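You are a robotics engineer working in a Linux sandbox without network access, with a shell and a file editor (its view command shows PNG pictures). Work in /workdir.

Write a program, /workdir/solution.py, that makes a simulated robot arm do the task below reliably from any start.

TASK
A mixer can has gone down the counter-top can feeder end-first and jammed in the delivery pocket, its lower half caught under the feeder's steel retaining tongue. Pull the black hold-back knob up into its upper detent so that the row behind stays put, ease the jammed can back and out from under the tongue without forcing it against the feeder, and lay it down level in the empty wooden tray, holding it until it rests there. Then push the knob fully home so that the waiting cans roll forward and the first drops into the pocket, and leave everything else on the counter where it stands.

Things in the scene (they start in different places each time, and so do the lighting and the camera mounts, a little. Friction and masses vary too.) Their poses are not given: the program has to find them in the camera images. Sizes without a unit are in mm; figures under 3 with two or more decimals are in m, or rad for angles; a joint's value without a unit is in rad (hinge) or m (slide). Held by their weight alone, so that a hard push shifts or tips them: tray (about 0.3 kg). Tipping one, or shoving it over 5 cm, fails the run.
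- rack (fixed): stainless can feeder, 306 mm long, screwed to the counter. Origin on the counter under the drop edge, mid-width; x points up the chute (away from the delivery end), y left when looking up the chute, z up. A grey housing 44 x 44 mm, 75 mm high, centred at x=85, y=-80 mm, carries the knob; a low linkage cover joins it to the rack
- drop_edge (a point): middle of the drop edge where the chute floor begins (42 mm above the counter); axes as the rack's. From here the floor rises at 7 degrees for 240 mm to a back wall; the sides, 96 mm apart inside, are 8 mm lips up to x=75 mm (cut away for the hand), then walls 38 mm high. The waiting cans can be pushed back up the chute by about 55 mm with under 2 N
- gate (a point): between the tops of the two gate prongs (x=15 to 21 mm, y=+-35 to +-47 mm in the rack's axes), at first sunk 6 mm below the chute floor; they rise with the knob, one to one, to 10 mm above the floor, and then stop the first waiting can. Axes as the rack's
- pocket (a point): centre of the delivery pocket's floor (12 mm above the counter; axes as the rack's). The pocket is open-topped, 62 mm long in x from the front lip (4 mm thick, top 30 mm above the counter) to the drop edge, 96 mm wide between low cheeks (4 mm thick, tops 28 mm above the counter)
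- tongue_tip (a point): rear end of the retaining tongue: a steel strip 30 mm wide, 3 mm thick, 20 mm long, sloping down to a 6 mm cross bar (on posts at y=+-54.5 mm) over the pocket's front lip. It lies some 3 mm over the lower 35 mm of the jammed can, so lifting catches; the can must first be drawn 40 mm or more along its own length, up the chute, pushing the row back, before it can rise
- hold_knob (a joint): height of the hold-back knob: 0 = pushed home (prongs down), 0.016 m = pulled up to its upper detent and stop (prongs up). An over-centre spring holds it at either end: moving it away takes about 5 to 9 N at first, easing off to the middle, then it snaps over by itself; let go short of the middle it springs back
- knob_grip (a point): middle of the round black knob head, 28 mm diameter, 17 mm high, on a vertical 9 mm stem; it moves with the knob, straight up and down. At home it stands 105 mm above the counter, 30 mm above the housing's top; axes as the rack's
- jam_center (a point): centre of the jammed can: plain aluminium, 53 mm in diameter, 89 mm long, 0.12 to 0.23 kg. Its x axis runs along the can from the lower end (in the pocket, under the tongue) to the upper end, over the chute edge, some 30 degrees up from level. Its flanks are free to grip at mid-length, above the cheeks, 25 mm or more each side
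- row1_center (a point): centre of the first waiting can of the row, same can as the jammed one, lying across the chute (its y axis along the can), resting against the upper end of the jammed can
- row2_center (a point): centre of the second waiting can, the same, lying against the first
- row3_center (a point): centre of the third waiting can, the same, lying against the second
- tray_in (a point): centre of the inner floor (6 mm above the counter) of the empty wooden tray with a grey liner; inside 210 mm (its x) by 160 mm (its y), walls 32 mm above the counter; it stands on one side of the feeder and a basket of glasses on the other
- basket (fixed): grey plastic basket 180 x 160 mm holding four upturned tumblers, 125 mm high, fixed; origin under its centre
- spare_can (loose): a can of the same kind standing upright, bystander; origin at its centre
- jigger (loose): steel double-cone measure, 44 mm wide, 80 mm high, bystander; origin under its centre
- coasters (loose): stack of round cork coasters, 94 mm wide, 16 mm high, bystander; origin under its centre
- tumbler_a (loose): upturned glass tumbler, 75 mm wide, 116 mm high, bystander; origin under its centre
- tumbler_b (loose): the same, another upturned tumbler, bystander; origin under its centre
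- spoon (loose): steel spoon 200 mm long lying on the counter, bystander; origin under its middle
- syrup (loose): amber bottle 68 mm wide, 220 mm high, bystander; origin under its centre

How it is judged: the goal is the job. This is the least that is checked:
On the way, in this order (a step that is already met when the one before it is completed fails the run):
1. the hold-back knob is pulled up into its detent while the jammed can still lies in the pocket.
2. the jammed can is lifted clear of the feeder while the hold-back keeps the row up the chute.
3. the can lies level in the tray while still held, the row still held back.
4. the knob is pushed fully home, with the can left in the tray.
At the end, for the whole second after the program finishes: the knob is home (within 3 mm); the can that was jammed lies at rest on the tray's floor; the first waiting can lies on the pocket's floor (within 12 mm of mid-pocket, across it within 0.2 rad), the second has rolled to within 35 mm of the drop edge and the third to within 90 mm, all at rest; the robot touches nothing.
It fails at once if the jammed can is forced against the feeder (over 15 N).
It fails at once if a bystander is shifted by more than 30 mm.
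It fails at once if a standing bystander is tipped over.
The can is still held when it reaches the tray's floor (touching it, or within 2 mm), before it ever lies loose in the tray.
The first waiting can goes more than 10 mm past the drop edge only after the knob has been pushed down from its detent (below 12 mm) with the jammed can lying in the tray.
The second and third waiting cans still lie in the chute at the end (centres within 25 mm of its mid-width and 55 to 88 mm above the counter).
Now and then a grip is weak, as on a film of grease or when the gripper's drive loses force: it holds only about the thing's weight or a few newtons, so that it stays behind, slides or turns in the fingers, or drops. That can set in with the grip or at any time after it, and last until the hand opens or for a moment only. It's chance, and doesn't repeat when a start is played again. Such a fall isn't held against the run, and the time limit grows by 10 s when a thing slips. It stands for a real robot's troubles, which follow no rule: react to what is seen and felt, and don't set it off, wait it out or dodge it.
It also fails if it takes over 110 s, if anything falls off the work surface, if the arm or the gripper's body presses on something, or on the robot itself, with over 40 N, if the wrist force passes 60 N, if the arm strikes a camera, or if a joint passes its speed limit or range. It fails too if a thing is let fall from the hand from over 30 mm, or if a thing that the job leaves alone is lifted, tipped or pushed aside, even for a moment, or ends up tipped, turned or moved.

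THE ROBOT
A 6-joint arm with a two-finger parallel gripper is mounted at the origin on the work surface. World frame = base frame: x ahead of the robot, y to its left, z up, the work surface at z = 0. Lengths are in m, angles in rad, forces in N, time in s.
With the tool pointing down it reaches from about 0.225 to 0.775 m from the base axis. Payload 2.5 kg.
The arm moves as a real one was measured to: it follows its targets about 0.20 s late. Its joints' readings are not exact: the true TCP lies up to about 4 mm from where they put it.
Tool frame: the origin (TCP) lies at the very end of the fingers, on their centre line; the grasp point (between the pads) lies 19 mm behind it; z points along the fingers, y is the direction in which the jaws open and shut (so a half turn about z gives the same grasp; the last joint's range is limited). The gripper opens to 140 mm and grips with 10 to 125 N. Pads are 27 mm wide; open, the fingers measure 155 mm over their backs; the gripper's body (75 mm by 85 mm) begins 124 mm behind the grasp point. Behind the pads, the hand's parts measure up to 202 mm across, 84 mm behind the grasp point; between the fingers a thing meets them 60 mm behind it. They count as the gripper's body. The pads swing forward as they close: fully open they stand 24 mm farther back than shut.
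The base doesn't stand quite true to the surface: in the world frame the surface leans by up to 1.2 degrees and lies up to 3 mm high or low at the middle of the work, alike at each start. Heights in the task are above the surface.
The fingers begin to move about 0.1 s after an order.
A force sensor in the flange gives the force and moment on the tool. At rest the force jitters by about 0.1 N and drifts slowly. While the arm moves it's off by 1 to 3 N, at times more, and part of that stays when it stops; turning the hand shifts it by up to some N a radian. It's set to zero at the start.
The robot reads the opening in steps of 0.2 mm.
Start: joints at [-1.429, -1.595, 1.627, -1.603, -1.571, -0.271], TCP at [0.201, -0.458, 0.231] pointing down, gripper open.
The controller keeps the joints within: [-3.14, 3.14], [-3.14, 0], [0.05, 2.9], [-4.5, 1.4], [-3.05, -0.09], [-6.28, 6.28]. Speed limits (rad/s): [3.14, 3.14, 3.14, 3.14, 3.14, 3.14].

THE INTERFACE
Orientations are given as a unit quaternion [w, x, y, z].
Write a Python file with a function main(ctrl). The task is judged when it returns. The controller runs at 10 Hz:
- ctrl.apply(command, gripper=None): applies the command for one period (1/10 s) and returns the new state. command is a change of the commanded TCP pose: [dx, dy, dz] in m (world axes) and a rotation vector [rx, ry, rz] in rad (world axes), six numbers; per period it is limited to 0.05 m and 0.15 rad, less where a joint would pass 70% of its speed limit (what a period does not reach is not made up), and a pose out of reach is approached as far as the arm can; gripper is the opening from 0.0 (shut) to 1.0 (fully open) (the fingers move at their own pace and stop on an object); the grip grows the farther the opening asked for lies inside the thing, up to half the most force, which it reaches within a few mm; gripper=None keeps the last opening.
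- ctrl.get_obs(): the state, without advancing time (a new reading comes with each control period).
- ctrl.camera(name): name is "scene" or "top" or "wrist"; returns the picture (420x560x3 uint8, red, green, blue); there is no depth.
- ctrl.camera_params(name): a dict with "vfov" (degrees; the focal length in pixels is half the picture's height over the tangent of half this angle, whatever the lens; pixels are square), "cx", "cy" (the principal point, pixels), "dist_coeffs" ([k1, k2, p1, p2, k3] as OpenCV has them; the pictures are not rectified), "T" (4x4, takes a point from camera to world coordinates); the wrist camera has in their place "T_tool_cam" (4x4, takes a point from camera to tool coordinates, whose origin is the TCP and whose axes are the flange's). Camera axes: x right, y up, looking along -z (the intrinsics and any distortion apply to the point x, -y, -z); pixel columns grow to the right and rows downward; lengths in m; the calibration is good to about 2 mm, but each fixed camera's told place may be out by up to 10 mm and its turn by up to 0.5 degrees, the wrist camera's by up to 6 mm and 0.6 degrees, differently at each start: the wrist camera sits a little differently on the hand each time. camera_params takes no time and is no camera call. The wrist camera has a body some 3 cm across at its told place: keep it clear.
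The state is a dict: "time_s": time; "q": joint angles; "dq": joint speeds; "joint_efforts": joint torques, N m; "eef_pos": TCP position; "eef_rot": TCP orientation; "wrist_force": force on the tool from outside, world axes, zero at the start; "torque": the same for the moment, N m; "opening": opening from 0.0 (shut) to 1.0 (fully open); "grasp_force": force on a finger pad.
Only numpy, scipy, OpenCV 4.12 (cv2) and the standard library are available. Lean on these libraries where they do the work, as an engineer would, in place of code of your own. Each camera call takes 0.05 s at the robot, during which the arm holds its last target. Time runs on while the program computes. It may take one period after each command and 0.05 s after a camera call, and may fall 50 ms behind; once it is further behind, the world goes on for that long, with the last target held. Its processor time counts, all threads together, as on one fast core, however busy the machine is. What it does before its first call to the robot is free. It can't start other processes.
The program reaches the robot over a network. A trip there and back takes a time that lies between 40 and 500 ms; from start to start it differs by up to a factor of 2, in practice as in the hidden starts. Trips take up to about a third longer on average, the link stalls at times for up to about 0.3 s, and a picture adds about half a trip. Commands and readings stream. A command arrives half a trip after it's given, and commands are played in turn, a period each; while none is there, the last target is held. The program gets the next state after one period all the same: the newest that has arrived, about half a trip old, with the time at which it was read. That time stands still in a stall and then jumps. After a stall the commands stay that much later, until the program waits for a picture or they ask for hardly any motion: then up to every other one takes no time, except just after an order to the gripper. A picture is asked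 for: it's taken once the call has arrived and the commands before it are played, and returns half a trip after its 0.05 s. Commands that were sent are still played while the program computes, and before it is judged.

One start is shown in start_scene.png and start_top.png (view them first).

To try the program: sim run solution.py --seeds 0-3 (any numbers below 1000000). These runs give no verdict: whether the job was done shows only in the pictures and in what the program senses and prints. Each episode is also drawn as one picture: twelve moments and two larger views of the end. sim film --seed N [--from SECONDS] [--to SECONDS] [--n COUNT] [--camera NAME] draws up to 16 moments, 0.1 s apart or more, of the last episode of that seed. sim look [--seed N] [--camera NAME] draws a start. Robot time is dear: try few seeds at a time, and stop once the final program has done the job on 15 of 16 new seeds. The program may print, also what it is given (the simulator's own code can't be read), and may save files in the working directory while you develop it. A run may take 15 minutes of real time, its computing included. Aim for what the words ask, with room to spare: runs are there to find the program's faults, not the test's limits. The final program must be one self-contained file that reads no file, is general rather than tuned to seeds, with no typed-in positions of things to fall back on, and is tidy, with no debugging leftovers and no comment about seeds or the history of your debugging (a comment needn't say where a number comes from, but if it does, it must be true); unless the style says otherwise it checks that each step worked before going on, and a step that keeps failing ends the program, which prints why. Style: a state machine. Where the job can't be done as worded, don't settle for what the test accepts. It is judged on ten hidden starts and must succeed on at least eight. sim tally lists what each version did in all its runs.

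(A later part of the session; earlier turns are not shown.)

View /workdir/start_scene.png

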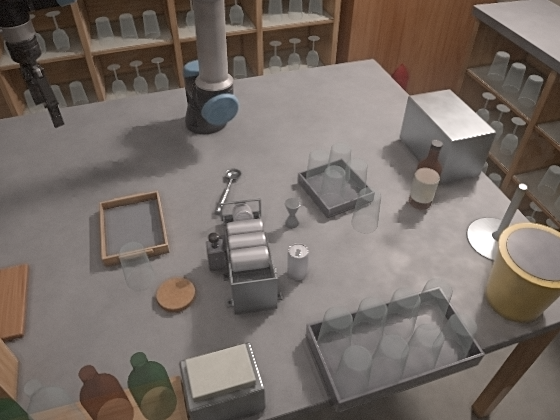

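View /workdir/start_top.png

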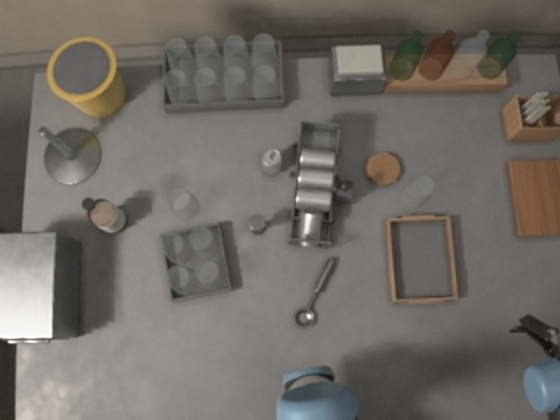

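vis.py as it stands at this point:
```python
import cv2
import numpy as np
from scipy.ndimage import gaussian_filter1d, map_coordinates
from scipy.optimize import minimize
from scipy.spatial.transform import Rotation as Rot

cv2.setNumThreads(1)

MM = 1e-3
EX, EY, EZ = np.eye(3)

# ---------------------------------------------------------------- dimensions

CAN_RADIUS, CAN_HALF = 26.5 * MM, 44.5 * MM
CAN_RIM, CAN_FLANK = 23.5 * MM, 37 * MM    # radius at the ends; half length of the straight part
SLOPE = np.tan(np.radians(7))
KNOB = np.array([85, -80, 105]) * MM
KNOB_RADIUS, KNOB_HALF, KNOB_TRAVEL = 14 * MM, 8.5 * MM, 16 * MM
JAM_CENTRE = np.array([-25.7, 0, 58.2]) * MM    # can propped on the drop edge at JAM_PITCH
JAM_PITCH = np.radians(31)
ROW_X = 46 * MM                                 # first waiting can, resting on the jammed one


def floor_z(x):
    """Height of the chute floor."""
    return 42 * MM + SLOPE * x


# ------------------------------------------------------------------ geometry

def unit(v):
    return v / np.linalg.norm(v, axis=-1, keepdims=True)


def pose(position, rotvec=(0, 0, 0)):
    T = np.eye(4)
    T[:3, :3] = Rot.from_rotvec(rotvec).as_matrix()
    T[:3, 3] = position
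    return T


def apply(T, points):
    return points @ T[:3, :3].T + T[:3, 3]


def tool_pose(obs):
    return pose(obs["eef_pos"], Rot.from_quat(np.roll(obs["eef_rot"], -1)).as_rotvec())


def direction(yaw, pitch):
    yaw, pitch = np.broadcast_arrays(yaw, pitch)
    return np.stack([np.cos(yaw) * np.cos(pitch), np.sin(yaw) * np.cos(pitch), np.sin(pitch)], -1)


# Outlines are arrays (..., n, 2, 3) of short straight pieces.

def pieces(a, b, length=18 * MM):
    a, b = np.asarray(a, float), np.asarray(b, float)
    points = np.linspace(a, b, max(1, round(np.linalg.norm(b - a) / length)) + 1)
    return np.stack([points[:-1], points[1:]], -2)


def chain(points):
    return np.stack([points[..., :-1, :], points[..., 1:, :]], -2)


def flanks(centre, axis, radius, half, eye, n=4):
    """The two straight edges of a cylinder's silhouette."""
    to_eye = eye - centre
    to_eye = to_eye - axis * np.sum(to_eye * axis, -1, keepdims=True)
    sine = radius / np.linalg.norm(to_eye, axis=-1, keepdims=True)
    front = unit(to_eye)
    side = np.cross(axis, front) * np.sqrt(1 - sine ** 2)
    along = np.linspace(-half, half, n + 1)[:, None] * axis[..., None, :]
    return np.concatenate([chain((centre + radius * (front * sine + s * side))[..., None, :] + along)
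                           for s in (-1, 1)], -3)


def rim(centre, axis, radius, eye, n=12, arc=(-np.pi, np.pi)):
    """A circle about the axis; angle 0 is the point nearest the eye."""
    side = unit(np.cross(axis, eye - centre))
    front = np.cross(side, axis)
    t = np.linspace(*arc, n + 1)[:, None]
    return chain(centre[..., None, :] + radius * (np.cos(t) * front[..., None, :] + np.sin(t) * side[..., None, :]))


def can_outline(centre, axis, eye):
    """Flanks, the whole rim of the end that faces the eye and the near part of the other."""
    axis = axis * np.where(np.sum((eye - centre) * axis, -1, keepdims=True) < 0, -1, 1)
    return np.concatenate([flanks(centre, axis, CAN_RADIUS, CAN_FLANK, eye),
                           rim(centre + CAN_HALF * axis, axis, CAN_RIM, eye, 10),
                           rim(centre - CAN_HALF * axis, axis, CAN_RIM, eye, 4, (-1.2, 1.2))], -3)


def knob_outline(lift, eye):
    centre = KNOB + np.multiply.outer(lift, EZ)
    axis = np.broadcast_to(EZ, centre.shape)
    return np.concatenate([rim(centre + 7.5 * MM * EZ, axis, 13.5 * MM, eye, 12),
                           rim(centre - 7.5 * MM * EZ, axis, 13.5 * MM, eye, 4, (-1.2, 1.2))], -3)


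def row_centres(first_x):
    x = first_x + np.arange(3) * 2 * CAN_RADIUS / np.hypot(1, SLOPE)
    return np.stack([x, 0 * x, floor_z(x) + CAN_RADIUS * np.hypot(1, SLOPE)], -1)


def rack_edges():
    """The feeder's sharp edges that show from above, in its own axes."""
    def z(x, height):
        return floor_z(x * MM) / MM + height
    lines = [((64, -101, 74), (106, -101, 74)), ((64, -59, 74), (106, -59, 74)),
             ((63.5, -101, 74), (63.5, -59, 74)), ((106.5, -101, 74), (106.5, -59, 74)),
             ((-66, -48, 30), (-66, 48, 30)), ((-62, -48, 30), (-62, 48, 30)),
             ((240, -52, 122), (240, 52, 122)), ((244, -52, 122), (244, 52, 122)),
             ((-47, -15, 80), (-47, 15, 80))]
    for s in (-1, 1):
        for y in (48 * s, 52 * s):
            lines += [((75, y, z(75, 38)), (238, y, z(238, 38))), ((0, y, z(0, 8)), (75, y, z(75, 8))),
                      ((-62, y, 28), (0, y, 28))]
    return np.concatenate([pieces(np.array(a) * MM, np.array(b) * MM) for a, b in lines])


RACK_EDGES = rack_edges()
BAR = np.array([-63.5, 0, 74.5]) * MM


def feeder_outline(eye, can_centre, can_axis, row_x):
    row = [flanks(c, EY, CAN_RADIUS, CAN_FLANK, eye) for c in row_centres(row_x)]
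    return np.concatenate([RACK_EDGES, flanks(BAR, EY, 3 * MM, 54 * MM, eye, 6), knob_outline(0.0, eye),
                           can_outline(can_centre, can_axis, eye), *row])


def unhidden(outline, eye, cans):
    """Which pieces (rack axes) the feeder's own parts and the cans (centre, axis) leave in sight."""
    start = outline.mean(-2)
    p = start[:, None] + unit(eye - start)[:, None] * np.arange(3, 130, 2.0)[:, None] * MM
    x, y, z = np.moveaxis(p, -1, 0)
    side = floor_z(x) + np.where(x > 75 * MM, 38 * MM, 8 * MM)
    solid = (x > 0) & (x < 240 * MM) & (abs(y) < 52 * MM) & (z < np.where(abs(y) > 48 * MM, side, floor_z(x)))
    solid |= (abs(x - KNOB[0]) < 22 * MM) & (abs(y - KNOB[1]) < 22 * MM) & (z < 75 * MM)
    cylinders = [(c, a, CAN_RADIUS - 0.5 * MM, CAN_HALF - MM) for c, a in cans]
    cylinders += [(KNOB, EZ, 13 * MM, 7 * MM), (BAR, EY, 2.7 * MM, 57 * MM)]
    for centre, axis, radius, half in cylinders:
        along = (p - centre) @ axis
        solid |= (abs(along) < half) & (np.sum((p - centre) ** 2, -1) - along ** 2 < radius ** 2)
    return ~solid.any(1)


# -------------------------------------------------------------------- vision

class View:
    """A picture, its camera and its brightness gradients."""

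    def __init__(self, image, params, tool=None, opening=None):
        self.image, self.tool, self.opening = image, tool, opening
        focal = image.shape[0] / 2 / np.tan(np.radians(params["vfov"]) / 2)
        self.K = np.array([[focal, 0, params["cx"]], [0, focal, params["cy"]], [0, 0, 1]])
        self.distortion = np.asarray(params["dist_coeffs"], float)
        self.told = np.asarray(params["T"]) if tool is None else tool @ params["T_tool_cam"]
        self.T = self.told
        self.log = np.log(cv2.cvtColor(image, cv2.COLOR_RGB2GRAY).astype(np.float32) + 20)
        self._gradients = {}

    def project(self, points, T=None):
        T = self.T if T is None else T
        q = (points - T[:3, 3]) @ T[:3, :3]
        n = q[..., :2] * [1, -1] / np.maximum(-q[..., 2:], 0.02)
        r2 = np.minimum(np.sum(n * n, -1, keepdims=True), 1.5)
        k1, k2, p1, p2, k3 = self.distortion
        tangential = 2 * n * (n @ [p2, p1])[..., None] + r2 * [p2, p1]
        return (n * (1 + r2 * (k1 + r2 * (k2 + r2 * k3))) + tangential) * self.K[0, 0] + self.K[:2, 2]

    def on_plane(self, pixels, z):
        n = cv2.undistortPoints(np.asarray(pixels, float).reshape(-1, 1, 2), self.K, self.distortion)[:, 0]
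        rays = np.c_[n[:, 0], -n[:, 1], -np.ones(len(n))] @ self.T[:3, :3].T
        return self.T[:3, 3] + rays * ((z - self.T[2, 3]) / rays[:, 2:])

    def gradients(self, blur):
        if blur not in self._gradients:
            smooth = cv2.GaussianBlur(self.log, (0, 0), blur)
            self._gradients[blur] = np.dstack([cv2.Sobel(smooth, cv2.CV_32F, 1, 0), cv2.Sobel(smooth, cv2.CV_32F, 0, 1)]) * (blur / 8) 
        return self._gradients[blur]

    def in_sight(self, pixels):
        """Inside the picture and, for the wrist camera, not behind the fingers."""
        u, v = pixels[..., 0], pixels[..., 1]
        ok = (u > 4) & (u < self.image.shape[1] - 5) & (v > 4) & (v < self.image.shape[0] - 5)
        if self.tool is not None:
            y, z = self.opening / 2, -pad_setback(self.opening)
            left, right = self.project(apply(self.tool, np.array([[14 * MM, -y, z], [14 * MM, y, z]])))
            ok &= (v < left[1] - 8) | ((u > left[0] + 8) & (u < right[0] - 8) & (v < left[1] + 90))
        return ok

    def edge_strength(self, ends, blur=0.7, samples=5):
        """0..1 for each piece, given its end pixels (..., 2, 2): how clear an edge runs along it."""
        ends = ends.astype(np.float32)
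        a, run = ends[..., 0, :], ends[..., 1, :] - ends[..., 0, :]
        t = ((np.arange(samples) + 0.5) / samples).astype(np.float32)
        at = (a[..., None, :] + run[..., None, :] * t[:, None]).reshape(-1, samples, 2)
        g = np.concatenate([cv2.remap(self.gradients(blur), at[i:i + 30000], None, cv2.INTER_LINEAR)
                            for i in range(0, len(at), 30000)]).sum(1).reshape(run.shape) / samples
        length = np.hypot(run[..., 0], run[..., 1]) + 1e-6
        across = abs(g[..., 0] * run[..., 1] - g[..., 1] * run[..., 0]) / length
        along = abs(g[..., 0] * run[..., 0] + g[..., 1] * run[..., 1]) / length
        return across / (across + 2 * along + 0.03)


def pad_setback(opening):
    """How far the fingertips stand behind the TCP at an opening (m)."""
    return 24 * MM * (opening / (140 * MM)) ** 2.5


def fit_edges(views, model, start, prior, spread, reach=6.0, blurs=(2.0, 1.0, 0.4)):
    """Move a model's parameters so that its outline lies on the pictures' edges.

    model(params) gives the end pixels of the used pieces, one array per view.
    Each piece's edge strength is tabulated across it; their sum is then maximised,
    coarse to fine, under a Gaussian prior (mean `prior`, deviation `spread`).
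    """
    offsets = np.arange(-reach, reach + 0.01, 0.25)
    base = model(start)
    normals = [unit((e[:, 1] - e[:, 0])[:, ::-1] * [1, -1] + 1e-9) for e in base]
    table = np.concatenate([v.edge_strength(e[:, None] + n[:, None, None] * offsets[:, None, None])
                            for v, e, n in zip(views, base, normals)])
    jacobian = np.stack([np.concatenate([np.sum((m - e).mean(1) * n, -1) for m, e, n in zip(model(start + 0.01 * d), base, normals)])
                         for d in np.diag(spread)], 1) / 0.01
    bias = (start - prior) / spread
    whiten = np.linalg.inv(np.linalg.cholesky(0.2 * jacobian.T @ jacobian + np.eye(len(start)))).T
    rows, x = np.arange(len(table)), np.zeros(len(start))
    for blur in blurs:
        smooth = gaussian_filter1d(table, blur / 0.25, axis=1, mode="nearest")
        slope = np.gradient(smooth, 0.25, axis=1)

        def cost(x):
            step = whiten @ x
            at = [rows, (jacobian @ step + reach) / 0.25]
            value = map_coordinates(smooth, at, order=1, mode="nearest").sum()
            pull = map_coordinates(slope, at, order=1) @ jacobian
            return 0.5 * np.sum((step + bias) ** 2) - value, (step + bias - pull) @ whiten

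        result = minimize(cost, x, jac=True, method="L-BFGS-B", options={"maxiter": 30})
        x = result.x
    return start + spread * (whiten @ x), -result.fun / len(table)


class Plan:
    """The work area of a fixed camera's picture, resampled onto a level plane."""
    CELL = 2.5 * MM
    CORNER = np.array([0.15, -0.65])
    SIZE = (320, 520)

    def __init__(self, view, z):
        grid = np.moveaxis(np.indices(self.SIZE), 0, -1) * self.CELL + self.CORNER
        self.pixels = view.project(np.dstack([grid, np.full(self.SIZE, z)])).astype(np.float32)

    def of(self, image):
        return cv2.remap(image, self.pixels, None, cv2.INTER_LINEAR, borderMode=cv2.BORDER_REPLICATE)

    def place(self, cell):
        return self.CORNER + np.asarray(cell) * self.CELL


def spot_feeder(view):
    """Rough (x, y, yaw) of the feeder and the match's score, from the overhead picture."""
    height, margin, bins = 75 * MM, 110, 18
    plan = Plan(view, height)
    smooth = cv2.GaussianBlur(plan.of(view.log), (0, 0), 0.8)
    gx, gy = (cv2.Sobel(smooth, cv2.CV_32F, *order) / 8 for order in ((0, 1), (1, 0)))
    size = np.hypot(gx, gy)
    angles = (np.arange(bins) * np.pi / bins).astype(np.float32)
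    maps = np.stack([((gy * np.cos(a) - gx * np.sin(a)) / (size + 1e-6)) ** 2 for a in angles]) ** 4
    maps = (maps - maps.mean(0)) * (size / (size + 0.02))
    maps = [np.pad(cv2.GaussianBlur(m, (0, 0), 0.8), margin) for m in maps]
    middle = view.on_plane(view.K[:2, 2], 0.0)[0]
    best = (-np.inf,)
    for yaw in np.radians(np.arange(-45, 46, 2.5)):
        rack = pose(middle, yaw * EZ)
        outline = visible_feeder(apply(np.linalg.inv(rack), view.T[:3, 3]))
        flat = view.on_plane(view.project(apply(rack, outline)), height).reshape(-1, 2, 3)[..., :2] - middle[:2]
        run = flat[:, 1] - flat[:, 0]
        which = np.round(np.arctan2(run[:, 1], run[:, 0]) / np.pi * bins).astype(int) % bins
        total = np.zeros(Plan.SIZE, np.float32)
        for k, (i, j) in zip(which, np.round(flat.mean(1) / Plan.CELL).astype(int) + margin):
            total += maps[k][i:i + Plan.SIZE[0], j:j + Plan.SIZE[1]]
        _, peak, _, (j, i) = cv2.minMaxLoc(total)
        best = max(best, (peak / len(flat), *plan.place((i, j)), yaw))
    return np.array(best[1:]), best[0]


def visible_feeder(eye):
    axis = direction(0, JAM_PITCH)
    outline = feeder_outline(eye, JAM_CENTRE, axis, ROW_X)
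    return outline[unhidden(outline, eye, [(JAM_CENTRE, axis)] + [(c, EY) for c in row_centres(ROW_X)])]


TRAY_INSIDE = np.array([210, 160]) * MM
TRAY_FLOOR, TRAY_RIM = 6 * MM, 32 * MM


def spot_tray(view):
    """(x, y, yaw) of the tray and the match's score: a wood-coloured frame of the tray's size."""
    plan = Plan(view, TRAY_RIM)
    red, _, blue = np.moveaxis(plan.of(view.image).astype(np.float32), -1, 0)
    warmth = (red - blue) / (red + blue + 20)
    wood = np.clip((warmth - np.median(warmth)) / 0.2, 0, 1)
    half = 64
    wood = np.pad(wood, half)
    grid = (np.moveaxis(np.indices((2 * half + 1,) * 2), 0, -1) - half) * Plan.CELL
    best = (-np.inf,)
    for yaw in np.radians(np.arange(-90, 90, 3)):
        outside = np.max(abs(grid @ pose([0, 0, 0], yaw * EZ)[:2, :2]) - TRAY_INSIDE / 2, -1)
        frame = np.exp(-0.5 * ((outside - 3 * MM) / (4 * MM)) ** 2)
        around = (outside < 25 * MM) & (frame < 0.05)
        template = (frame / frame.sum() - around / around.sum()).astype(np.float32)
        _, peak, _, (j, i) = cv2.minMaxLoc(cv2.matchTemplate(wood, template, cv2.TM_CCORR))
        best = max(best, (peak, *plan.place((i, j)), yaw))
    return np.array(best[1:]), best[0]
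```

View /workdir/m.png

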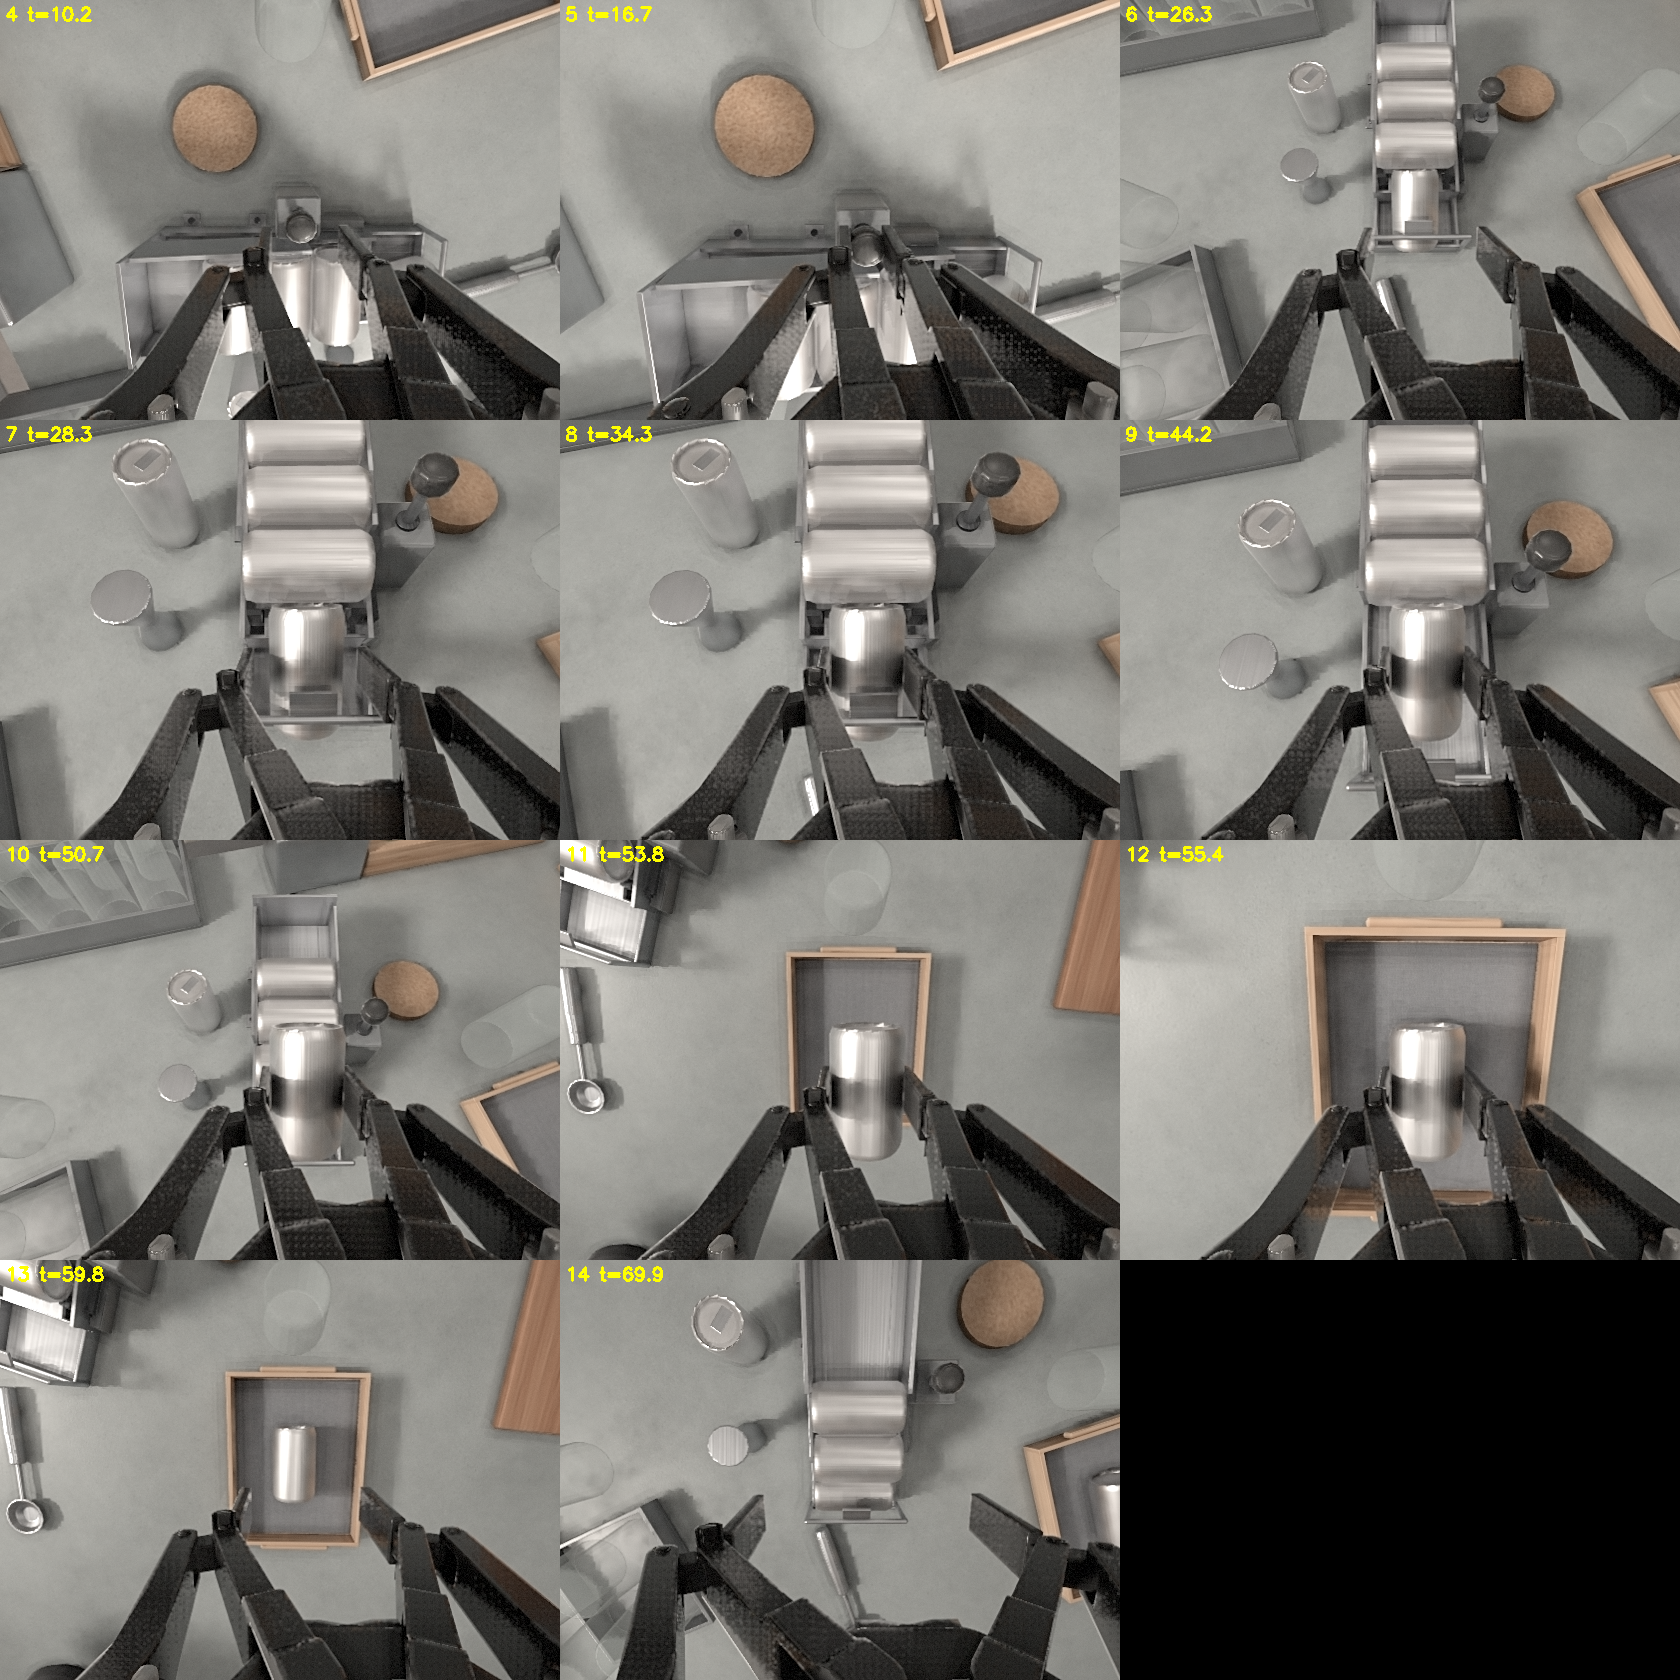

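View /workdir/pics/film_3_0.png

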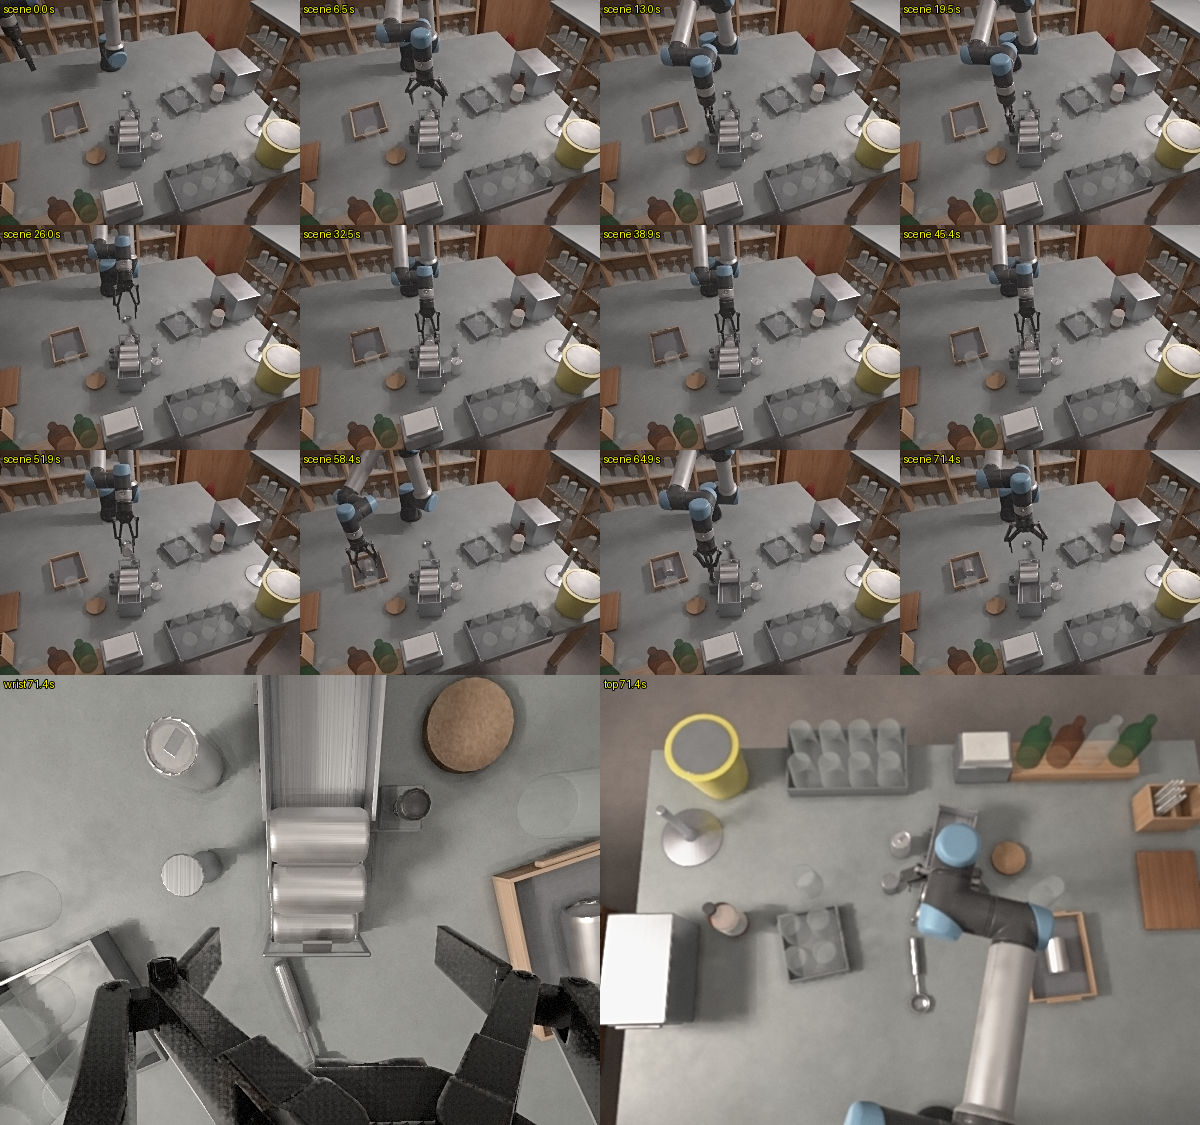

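```bash
cd /workdir; cat >> vis.py <<'E'


def knob_lift(view, rack):
    """Height of the knob above home, from an oblique wrist view."""
    lifts = np.arange(-4, 20.1, 0.5) * MM
    eye = apply(np.linalg.inv(rack), view.T[:3, 3])
    return lifts[view.edge_strength(view.project(apply(rack, knob_outline(lifts, eye)))).mean(-1).argmax()]


def row_advanced(view, rack):
    """Whether a can lies across the pocket and the other two have come down to the drop edge."""
    eye = apply(np.linalg.inv(rack), view.T[:3, 3])

    def match(centres):
        outline = can_outline(centres, np.broadcast_to(EY, centres.shape), eye)
        return view.edge_strength(view.project(apply(rack, outline))).mean(-1)

    places = np.arange(-15, 110, 1.0) * MM
    second = places[match(np.array([row_centres(x)[:2] for x in places])).mean(-1).argmax()]
    in_pocket = match(np.array([[x, y, 38.5] for x in range(-37, -24) for y in (-3, 0, 3)]) * MM).max()
    print('row', second, in_pocket)
    return second < 30 * MM and in_pocket > 0.3


def refine_can(views, centre, axis):
    """Polish a can's pose (world axes) on the edges in sight."""
    start = np.r_[centre, np.arctan2(axis[1], axis[0]), np.arcsin(axis[2])]

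    def ends(x, view):
        return view.project(can_outline(x[:3], direction(*x[3:]), view.T[:3, 3]))

    used = [view.in_sight(ends(start, view)).all(1) for view in views]
    x, _ = fit_edges(views, lambda x: [ends(x, v)[k] for v, k in zip(views, used)],
                     start, start, np.array([0.004, 0.004, 0.004, 0.06, 0.06]), blurs=(1.0, 0.4))
    return x[:3], direction(*x[3:])


def can_in_hand(view, centre, axis):
    """The held can's centre and axis in tool axes, and how far it has slid and turned from the given ones.

    Between flat pads it can only slide in their plane and turn about their normal.
    """
    eye = apply(np.linalg.inv(view.tool), view.T[:3, 3])

    def placed(x):
        cos, sin = np.cos(x[..., 2:]), np.sin(x[..., 2:])
        turned = axis * cos + np.cross(EY, axis) * sin + EY * axis[1] * (1 - cos)
        return centre + x[..., :1] * EX + x[..., 1:2] * EZ + x[..., 3:] * EY, turned

    def ends(x):
        return view.project(apply(view.tool, can_outline(*placed(x), eye)))

    grid = np.stack(np.meshgrid(np.arange(-54, 21, 1.5) * MM, np.arange(-9, 16, 3) * MM,
                                np.radians(np.arange(-60, 61, 6)), 0.0), -1).reshape(-1, 4)
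    unlikely = 0.03 * np.minimum(np.linalg.norm(grid[:, :3] / [0.01, 0.01, 0.2], axis=1), 1.5)
    x = grid[np.argmax(view.edge_strength(ends(grid), 1.0, 3).mean(-1) - unlikely)]
    x, score = fit_edges([view], lambda x: [ends(x)], x, x, np.array([0.003, 0.003, 0.06, 0.002]), blurs=(1.0, 0.4))
    print('inhand', x * [1e3, 1e3, 57.3, 1e3], round(score, 2))
    return placed(x), np.hypot(x[0], x[1]), abs(x[2])


def refine_tray(view, tray):
    """The tray's pose from a wrist view over it (the hand hides its near wall), and the match's score."""
    lines = []
    for (x, y), z in ((TRAY_INSIDE / 2, TRAY_FLOOR), (TRAY_INSIDE / 2, TRAY_RIM), (TRAY_INSIDE / 2 + TRAY_WALL, TRAY_RIM)):
        lines += [pieces((0, s * y, z), (x, s * y, z)) for s in (-1, 1)] + [pieces((x, -y, z), (x, y, z))]
    outline = np.concatenate(lines)

    def placed(x):
        return tray @ pose(x[:3], x[3] * EZ)

    def ends(x):
        return view.project(apply(placed(x), outline))

    spread = np.array([0.02, 0.02, 0.005, 0.1])
    found = best_shift(view, outline, tray, 24)
    x = least_squares(lambda x: np.r_[(ends(x) - found).ravel(), x / spread], np.zeros(4), x_scale=spread).x
    x, score = fit_edges([view], lambda x: [ends(x)], x, np.zeros(4), spread)
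    return placed(x), score
E
sed -i 's/^TRAY_FLOOR, TRAY_RIM = 6 \* MM, 32 \* MM/TRAY_FLOOR, TRAY_RIM, TRAY_WALL = 6 * MM, 32 * MM, 8 * MM/' vis.py
cat > t4.py <<'E'
from vis import *
import vis,pickle,time
np.set_printoptions(precision=1,suppress=True,linewidth=150)
l,P=pickle.load(open('d/r0773.pkl','rb'))
def V(k):
    n,p,im,i=P[k]; o=l[i][2]
    return View(im,p) if n!='wrist' else View(im,p,tool_pose(o),o['opening']*.14)
rough,_=spot_feeder(V(0)); tr,_=spot_tray(V(0))
(rack,m,c,a),s=survey_feeder([V(1),V(2),V(3)],rough)
def W(k): v=V(k); v.T=v.told@m; return v
print([round(knob_lift(W(k),rack)*1e3,1) for k in (1,2,6,7,9,10,14)])
for k in (1,2,6,14): row_advanced(W(k),rack)
Ti=np.linalg.inv(W(8).tool)@rack; ch,ah=apply(Ti,c),Ti[:3,:3]@a; print(ch*1e3,ah)
for k in range(7,14):
    t=time.time(); can_in_hand(W(k),ch,ah)
print(time.time()-t)
for w in (6,7,8,9,10):
  vis.TRAY_WALL=w*MM
  for k in (11,12,13):
    T=pose([*tr[:2],0.002],tr[2]*EZ); T,s=refine_tray(W(k),T); print(w,k,T[:3,3]*1e3,round(s,3))
E
OMP_NUM_THREADS=1 python3 t4.py
```

```text
[np.float64(-1.5), np.float64(1.0), np.float64(16.0), np.float64(15.5), np.float64(9.5), np.float64(16.5), np.float64(-1.0)]
row 0.046 0.46695223
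row 0.099 0.54639727
row 0.047 0.48125127
row 0.059000000000000004 0.39398146
[ -0.2   0.  -13.8] [1. 0. 0.]
Traceback (most recent call last):
  File "/workdir/t4.py", line 15, in <module>
    t=time.time(); can_in_hand(W(k),ch,ah)
                   ~~~~~~~~~~~^^^^^^^^^^^^
  File "/workdir/vis.py", line 429, in can_in_hand
    x = grid[np.argmax(view.edge_strength(ends(grid), 1.0, 3).mean(-1) - unlikely)]
                                          ~~~~^^^^^^
  File "/workdir/vis.py", line 424, in ends
    return view.project(apply(view.tool, can_outline(*placed(x), eye)))
                                                      ~~~~~~^^^
  File "/workdir/vis.py", line 420, in placed
    turned = axis * cos + np.cross(EY, axis) * sin + EY * axis[1] * (1 - cos)
             ~~~~~^~~~~
ValueError: operands could not be broadcast together with shapes (3,) (9450,2)
```

```bash
cd /workdir; sed -i 's/np.cos(x\[..., 2:\]), np.sin(x\[..., 2:\])/np.cos(x[..., 2:3]), np.sin(x[..., 2:3])/' vis.py
cat >> t4.py <<'E'
def draw(v,px,x0,y0,w,h,s=4):
    im=cv2.resize(v.image[y0:y0+h,x0:x0+w,::-1],None,fx=s,fy=s,interpolation=cv2.INTER_CUBIC)
    for e in px:
        e=((e-[x0,y0]+.5)*s-.5)*16; e=e*.8+e[::-1]*.2; cv2.line(im,tuple(e[0].astype(int)),tuple(e[1].astype(int)),(0,0,255),1,cv2.LINE_AA,4)
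    return im
I=[]
for k,h in ((1,0),(6,.016),(7,.016),(9,.016)):
    v=W(k); eye=apply(np.linalg.inv(rack),v.T[:3,3]); px=v.project(apply(rack,knob_outline(h,eye))); u=px.mean((0,1)).astype(int)
    I.append(draw(v,px,u[0]-40,max(u[1]-35,0),70,100,6))
    print(k,(v.edge_strength(v.project(apply(rack,knob_outline(np.arange(-4,21,2)*MM,eye)))).mean(-1)*100).round())
v=W(14); eye=apply(np.linalg.inv(rack),v.T[:3,3])
px=np.concatenate([v.project(apply(rack,can_outline(c,EY,eye))) for c in list(row_centres(.006)[:2])+[np.array([-.035,0,.0385])]])
J=[draw(v,px,220,100,140,180,4)]
for k in (9,12):
    v=W(k); (cc,aa),_,_=can_in_hand(v,ch,ah); J.append(draw(v,v.project(can_outline(apply(v.tool,cc),v.tool[:3,:3]@aa,v.T[:3,3])),235,160,140,180,4))
cv2.imwrite('m.png',np.vstack([np.hstack(I),np.hstack(J)]))
E
OMP_NUM_THREADS=1 python3 t4.py
```

View /workdir/m.png

```text
[np.float64(-1.5), np.float64(1.0), np.float64(16.0), np.float64(15.5), np.float64(9.5), np.float64(16.5), np.float64(-1.0)]
row 0.046 0.46695223
row 0.099 0.54639727
row 0.047 0.48125127
row 0.059000000000000004 0.39398146
[ -0.2   0.  -13.8] [1. 0. 0.]
inhand [nan nan nan nan] nan
inhand [nan nan nan nan] nan
inhand [nan nan nan nan] nan
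inhand [nan nan nan nan] nan
inhand [nan nan nan nan] nan
inhand [nan nan nan nan] nan
inhand [nan nan nan nan] nan
0.22919821739196777
6 11 [ 444.9 -331.1    3.6] 0.621
6 12 [ 442.8 -332.     5. ] 0.583
6 13 [ 445.4 -330.7    4.4] 0.63
7 11 [ 445.3 -331.4    2. ] 0.602
7 12 [ 444.4 -331.5    1.6] 0.535
7 13 [ 445.7 -331.     2.5] 0.616
8 11 [ 445.6 -331.4    0.2] 0.567
8 12 [ 444.2 -330.8    2.2] 0.521
8 13 [ 446.1 -331.1    0.5] 0.582
9 11 [ 445.4 -328.4   -0.3] 0.552
9 12 [ 444.4 -330.6    1.6] 0.521
9 13 [ 446.  -328.9   -1. ] 0.572
10 11 [ 445.7 -329.2   -3.8] 0.555
10 12 [ 444.5 -330.5    0.6] 0.499
10 13 [ 446.1 -329.1   -3. ] 0.58
1 [37. 47. 45. 35. 33. 23. 23. 21. 19. 19. 13. 18. 16.]
6 [28. 24. 20. 23. 33. 38. 35. 34. 36. 43. 48. 41. 37.]
7 [21. 21. 26. 25. 34. 30. 32. 30. 27. 41. 47. 33. 25.]
9 [24. 18. 17. 22. 25. 36. 42. 43. 32. 27. 39. 38. 33.]
inhand [nan nan nan nan] nan
/workdir/vis.py:73: RuntimeWarning: invalid value encountered in sqrt
  side = np.cross(axis, front) * np.sqrt(1 - sine ** 2)
/workdir/t4.py:24: RuntimeWarning: invalid value encountered in cast
  e=((e-[x0,y0]+.5)*s-.5)*16; e=e*.8+e[::-1]*.2; cv2.line(im,tuple(e[0].astype(int)),tuple(e[1].astype(int)),(0,0,255),1,cv2.LINE_AA,4)
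Traceback (most recent call last):
  File "/workdir/t4.py", line 35, in <module>
    v=W(k); (cc,aa),_,_=can_in_hand(v,ch,ah); J.append(draw(v,v.project(can_outline(apply(v.tool,cc),v.tool[:3,:3]@aa,v.T[:3,3])),235,160,140,180,4))
                                                       ~~~~^^^^^^^^^^^^^^^^^^^^^^^^^^^^^^^^^^^^^^^^^^^^^^^^^^^^^^^^^^^^^^^^^^^^^^^^^^^^^^^^^^^^^^^^^
  File "/workdir/t4.py", line 24, in draw
    e=((e-[x0,y0]+.5)*s-.5)*16; e=e*.8+e[::-1]*.2; cv2.line(im,tuple(e[0].astype(int)),tuple(e[1].astype(int)),(0,0,255),1,cv2.LINE_AA,4)
                                                   ~~~~~~~~^^^^^^^^^^^^^^^^^^^^^^^^^^^^^^^^^^^^^^^^^^^^^^^^^^^^^^^^^^^^^^^^^^^^^^^^^^^^^^
cv2.error: OpenCV(4.12.0) :-1: error: (-5:Bad argument) in function 'line'
> Overload resolution failed:
>  - Can't parse 'pt1'. Sequence item with index 0 has a wrong type
>  - Can't parse 'pt1'. Sequence item with index 0 has a wrong type
```

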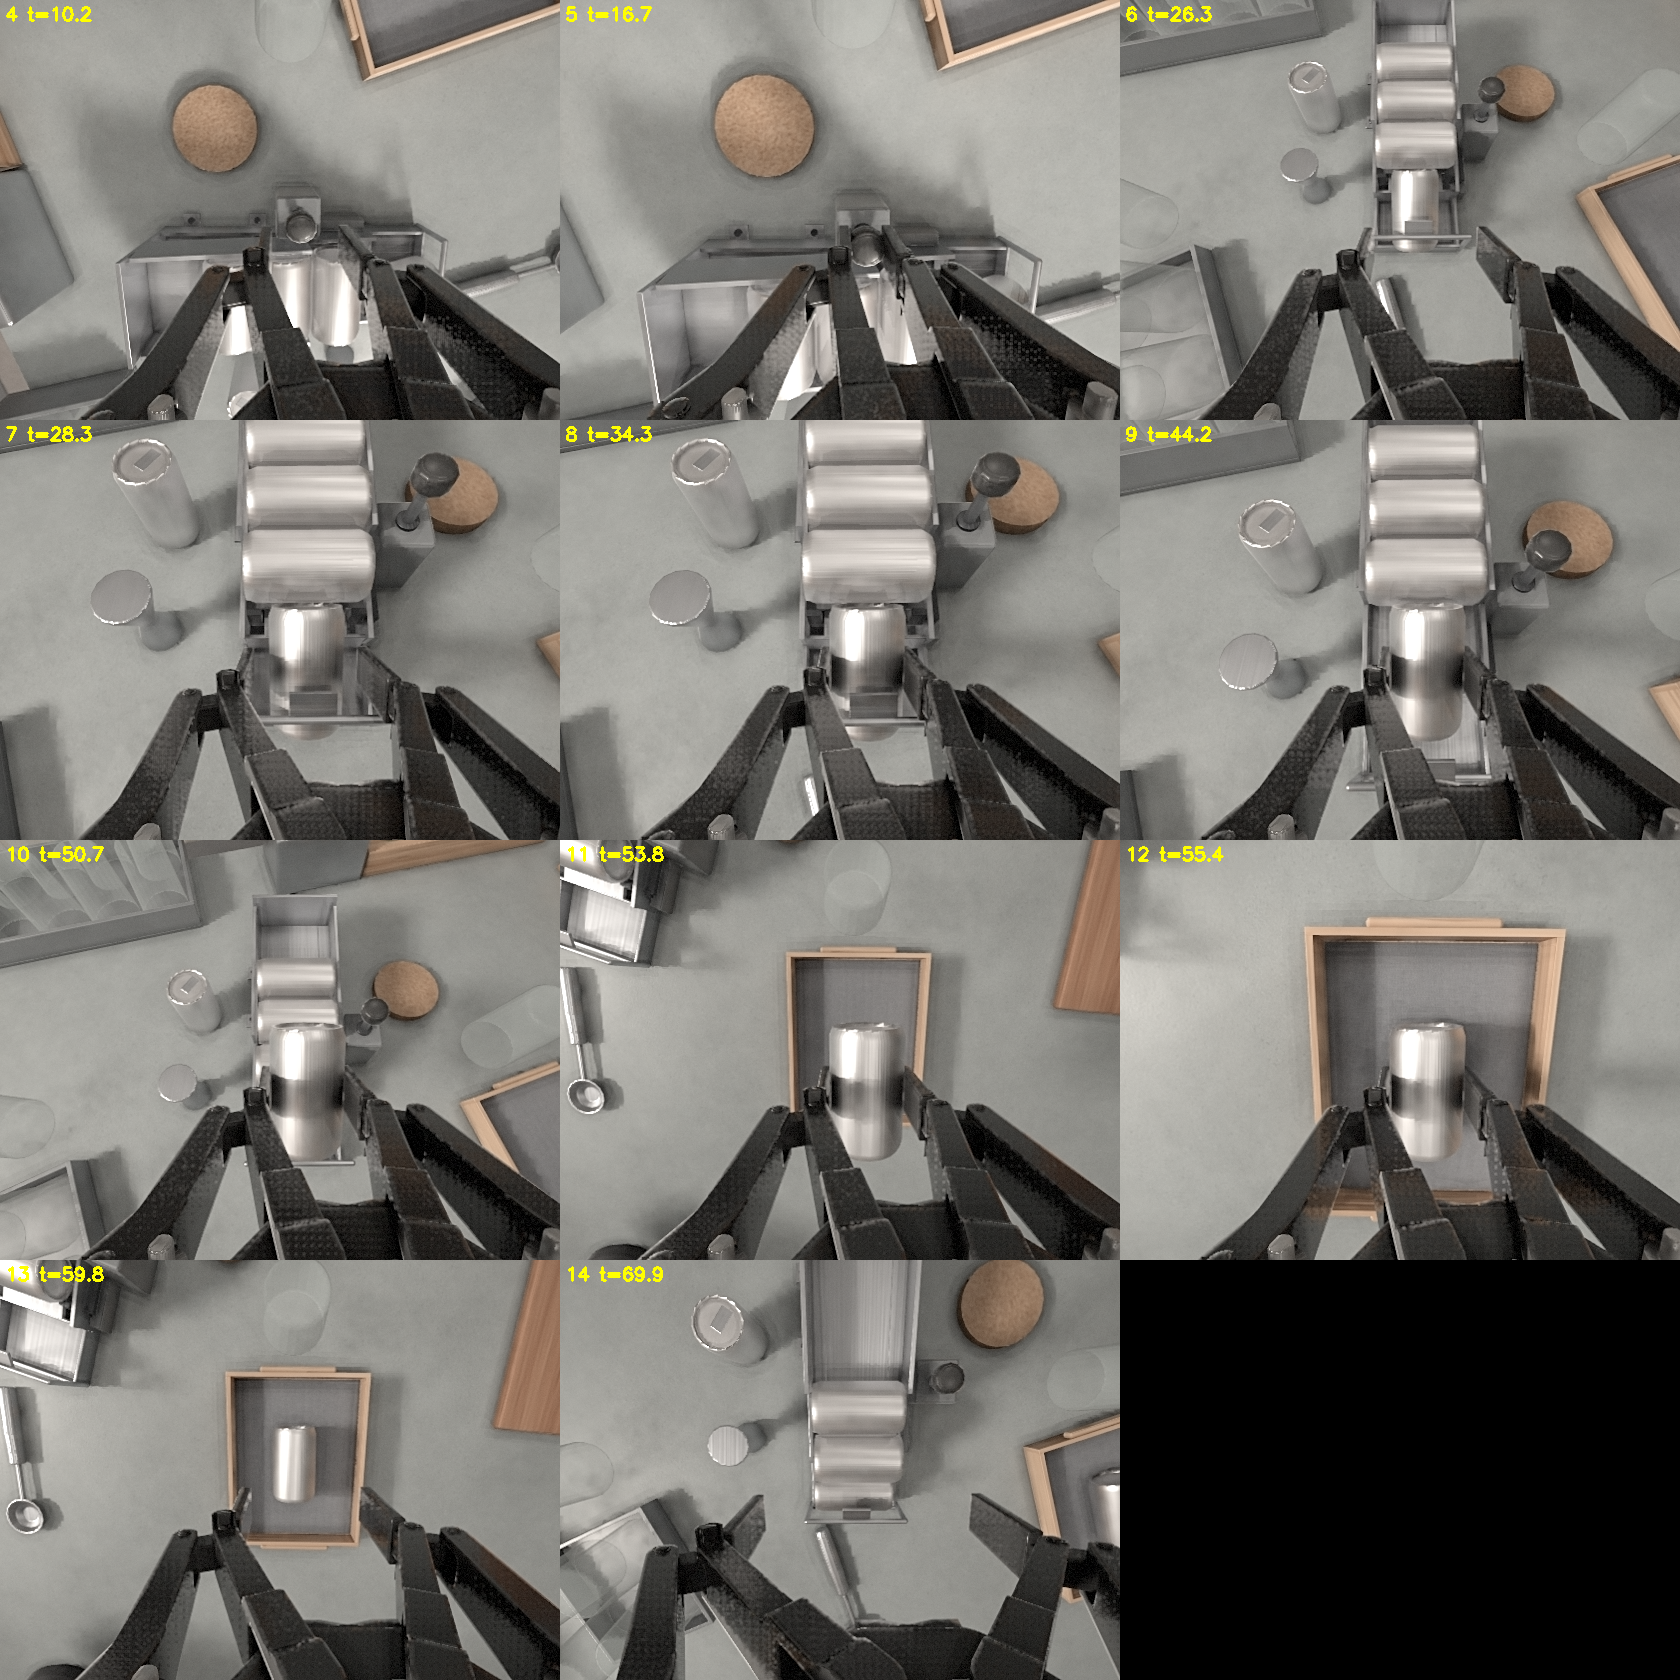

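```bash
cd /workdir; python3 - <<'E'
s=open('vis.py').read()
s=s.replace("sine = radius / np.linalg.norm(to_eye, axis=-1, keepdims=True)","sine = radius / np.maximum(np.linalg.norm(to_eye, axis=-1, keepdims=True), radius)")
s=s.replace("""    return np.concatenate([rim(centre + 7.5 * MM * EZ, axis, 13.5 * MM, eye, 12),
                           rim(centre - 7.5 * MM * EZ, axis, 13.5 * MM, eye, 4, (-1.2, 1.2))], -3)""","""    return np.concatenate([rim(centre + 7 * MM * EZ, axis, 13 * MM, eye, 8, (np.pi / 2, 3 * np.pi / 2)),
                           rim(centre - 7 * MM * EZ, axis, 13 * MM, eye, 6, (-np.pi / 2, np.pi / 2))], -3)""")
s=s.replace("32 * MM, 8 * MM","32 * MM, 6 * MM")
open('vis.py','w').write(s)
E
sed -i 's/for w in (6,7,8,9,10)/for w in (5,6)/' t4.py; OMP_NUM_THREADS=1 python3 t4.py
```

View /workdir/m.png

```text
[np.float64(0.0), np.float64(0.5), np.float64(17.0), np.float64(15.5), np.float64(17.5), np.float64(17.0), np.float64(-0.5)]
row 0.046 0.46968678
row 0.099 0.5558383
row 0.047 0.48144206
row 0.059000000000000004 0.40237734
[ -0.2   0.  -13.9] [ 1. -0.  0.]
inhand [ 0.   2.6 -0.8  0.7] 0.49
inhand [ 0.3 -0.3 -0.8  0.3] 0.48
inhand [ 0.3 -0.7  0.5  0.3] 0.43
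inhand [-0.5  0.7 -0.2  0.6] 0.45
inhand [-3.2  3.8 -6.3  0.2] 0.46
inhand [-0.2 -1.8 -1.  -0.1] 0.42
inhand [ 18.4   8.9 -25.   -2.1] 0.4
0.35129857063293457
5 11 [ 444.1 -331.1    5.4] 0.626
5 12 [ 443.5 -331.8    6.2] 0.618
5 13 [ 444.3 -330.7    6.2] 0.636
6 11 [ 444.9 -331.1    3.6] 0.621
6 12 [ 442.7 -332.1    4.9] 0.585
6 13 [ 445.3 -330.7    4.3] 0.629
1 [30. 44. 51. 41. 29. 21. 24. 27. 25. 23. 24. 23. 20.]
6 [25. 24. 22. 24. 24. 25. 29. 35. 34. 29. 51. 53. 39.]
7 [17. 19. 22. 22. 23. 21. 32. 27. 21. 39. 51. 34. 22.]
9 [24. 16. 18. 15. 16. 22. 27. 32. 28. 27. 46. 46. 38.]
inhand [ 0.3 -0.7  0.5  0.3] 0.43
inhand [-0.2 -1.8 -1.  -0.1] 0.42
```

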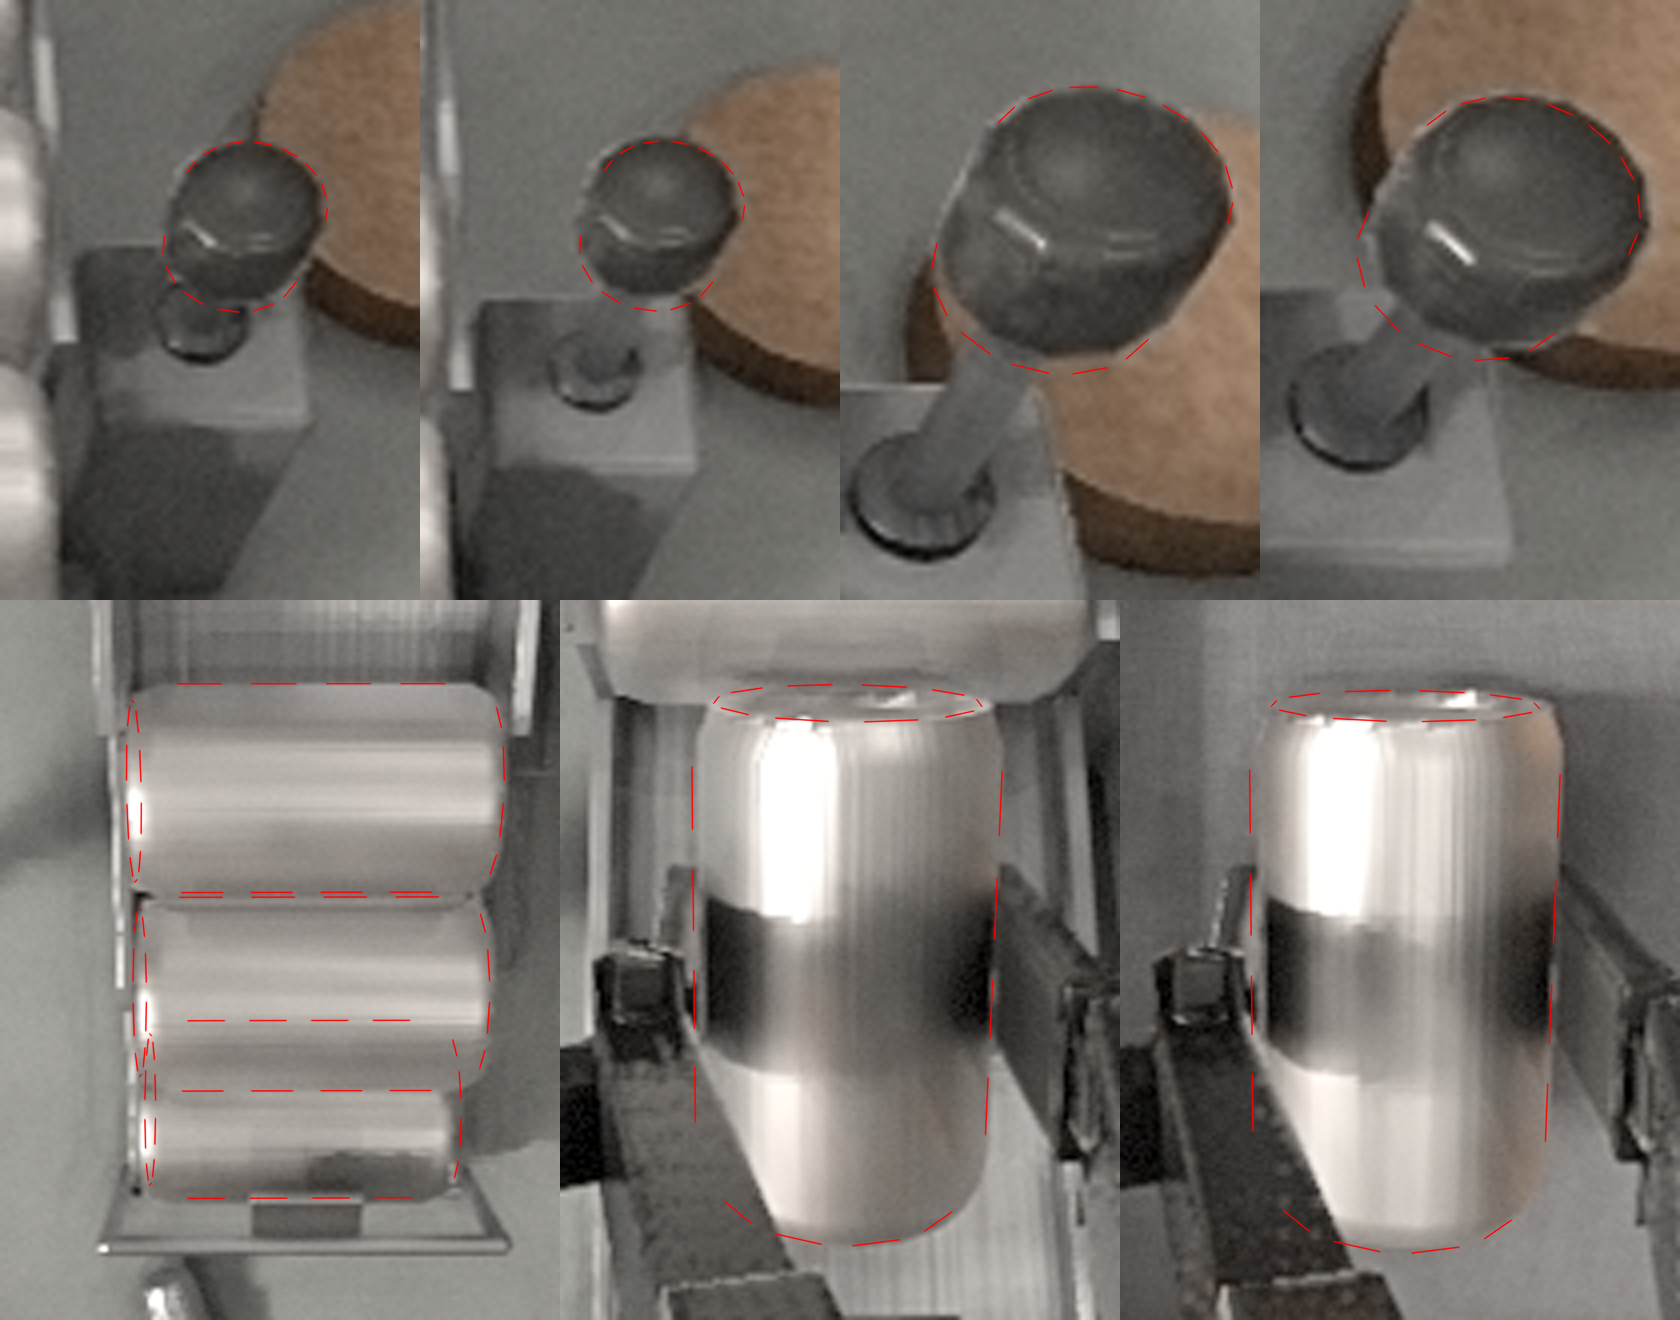

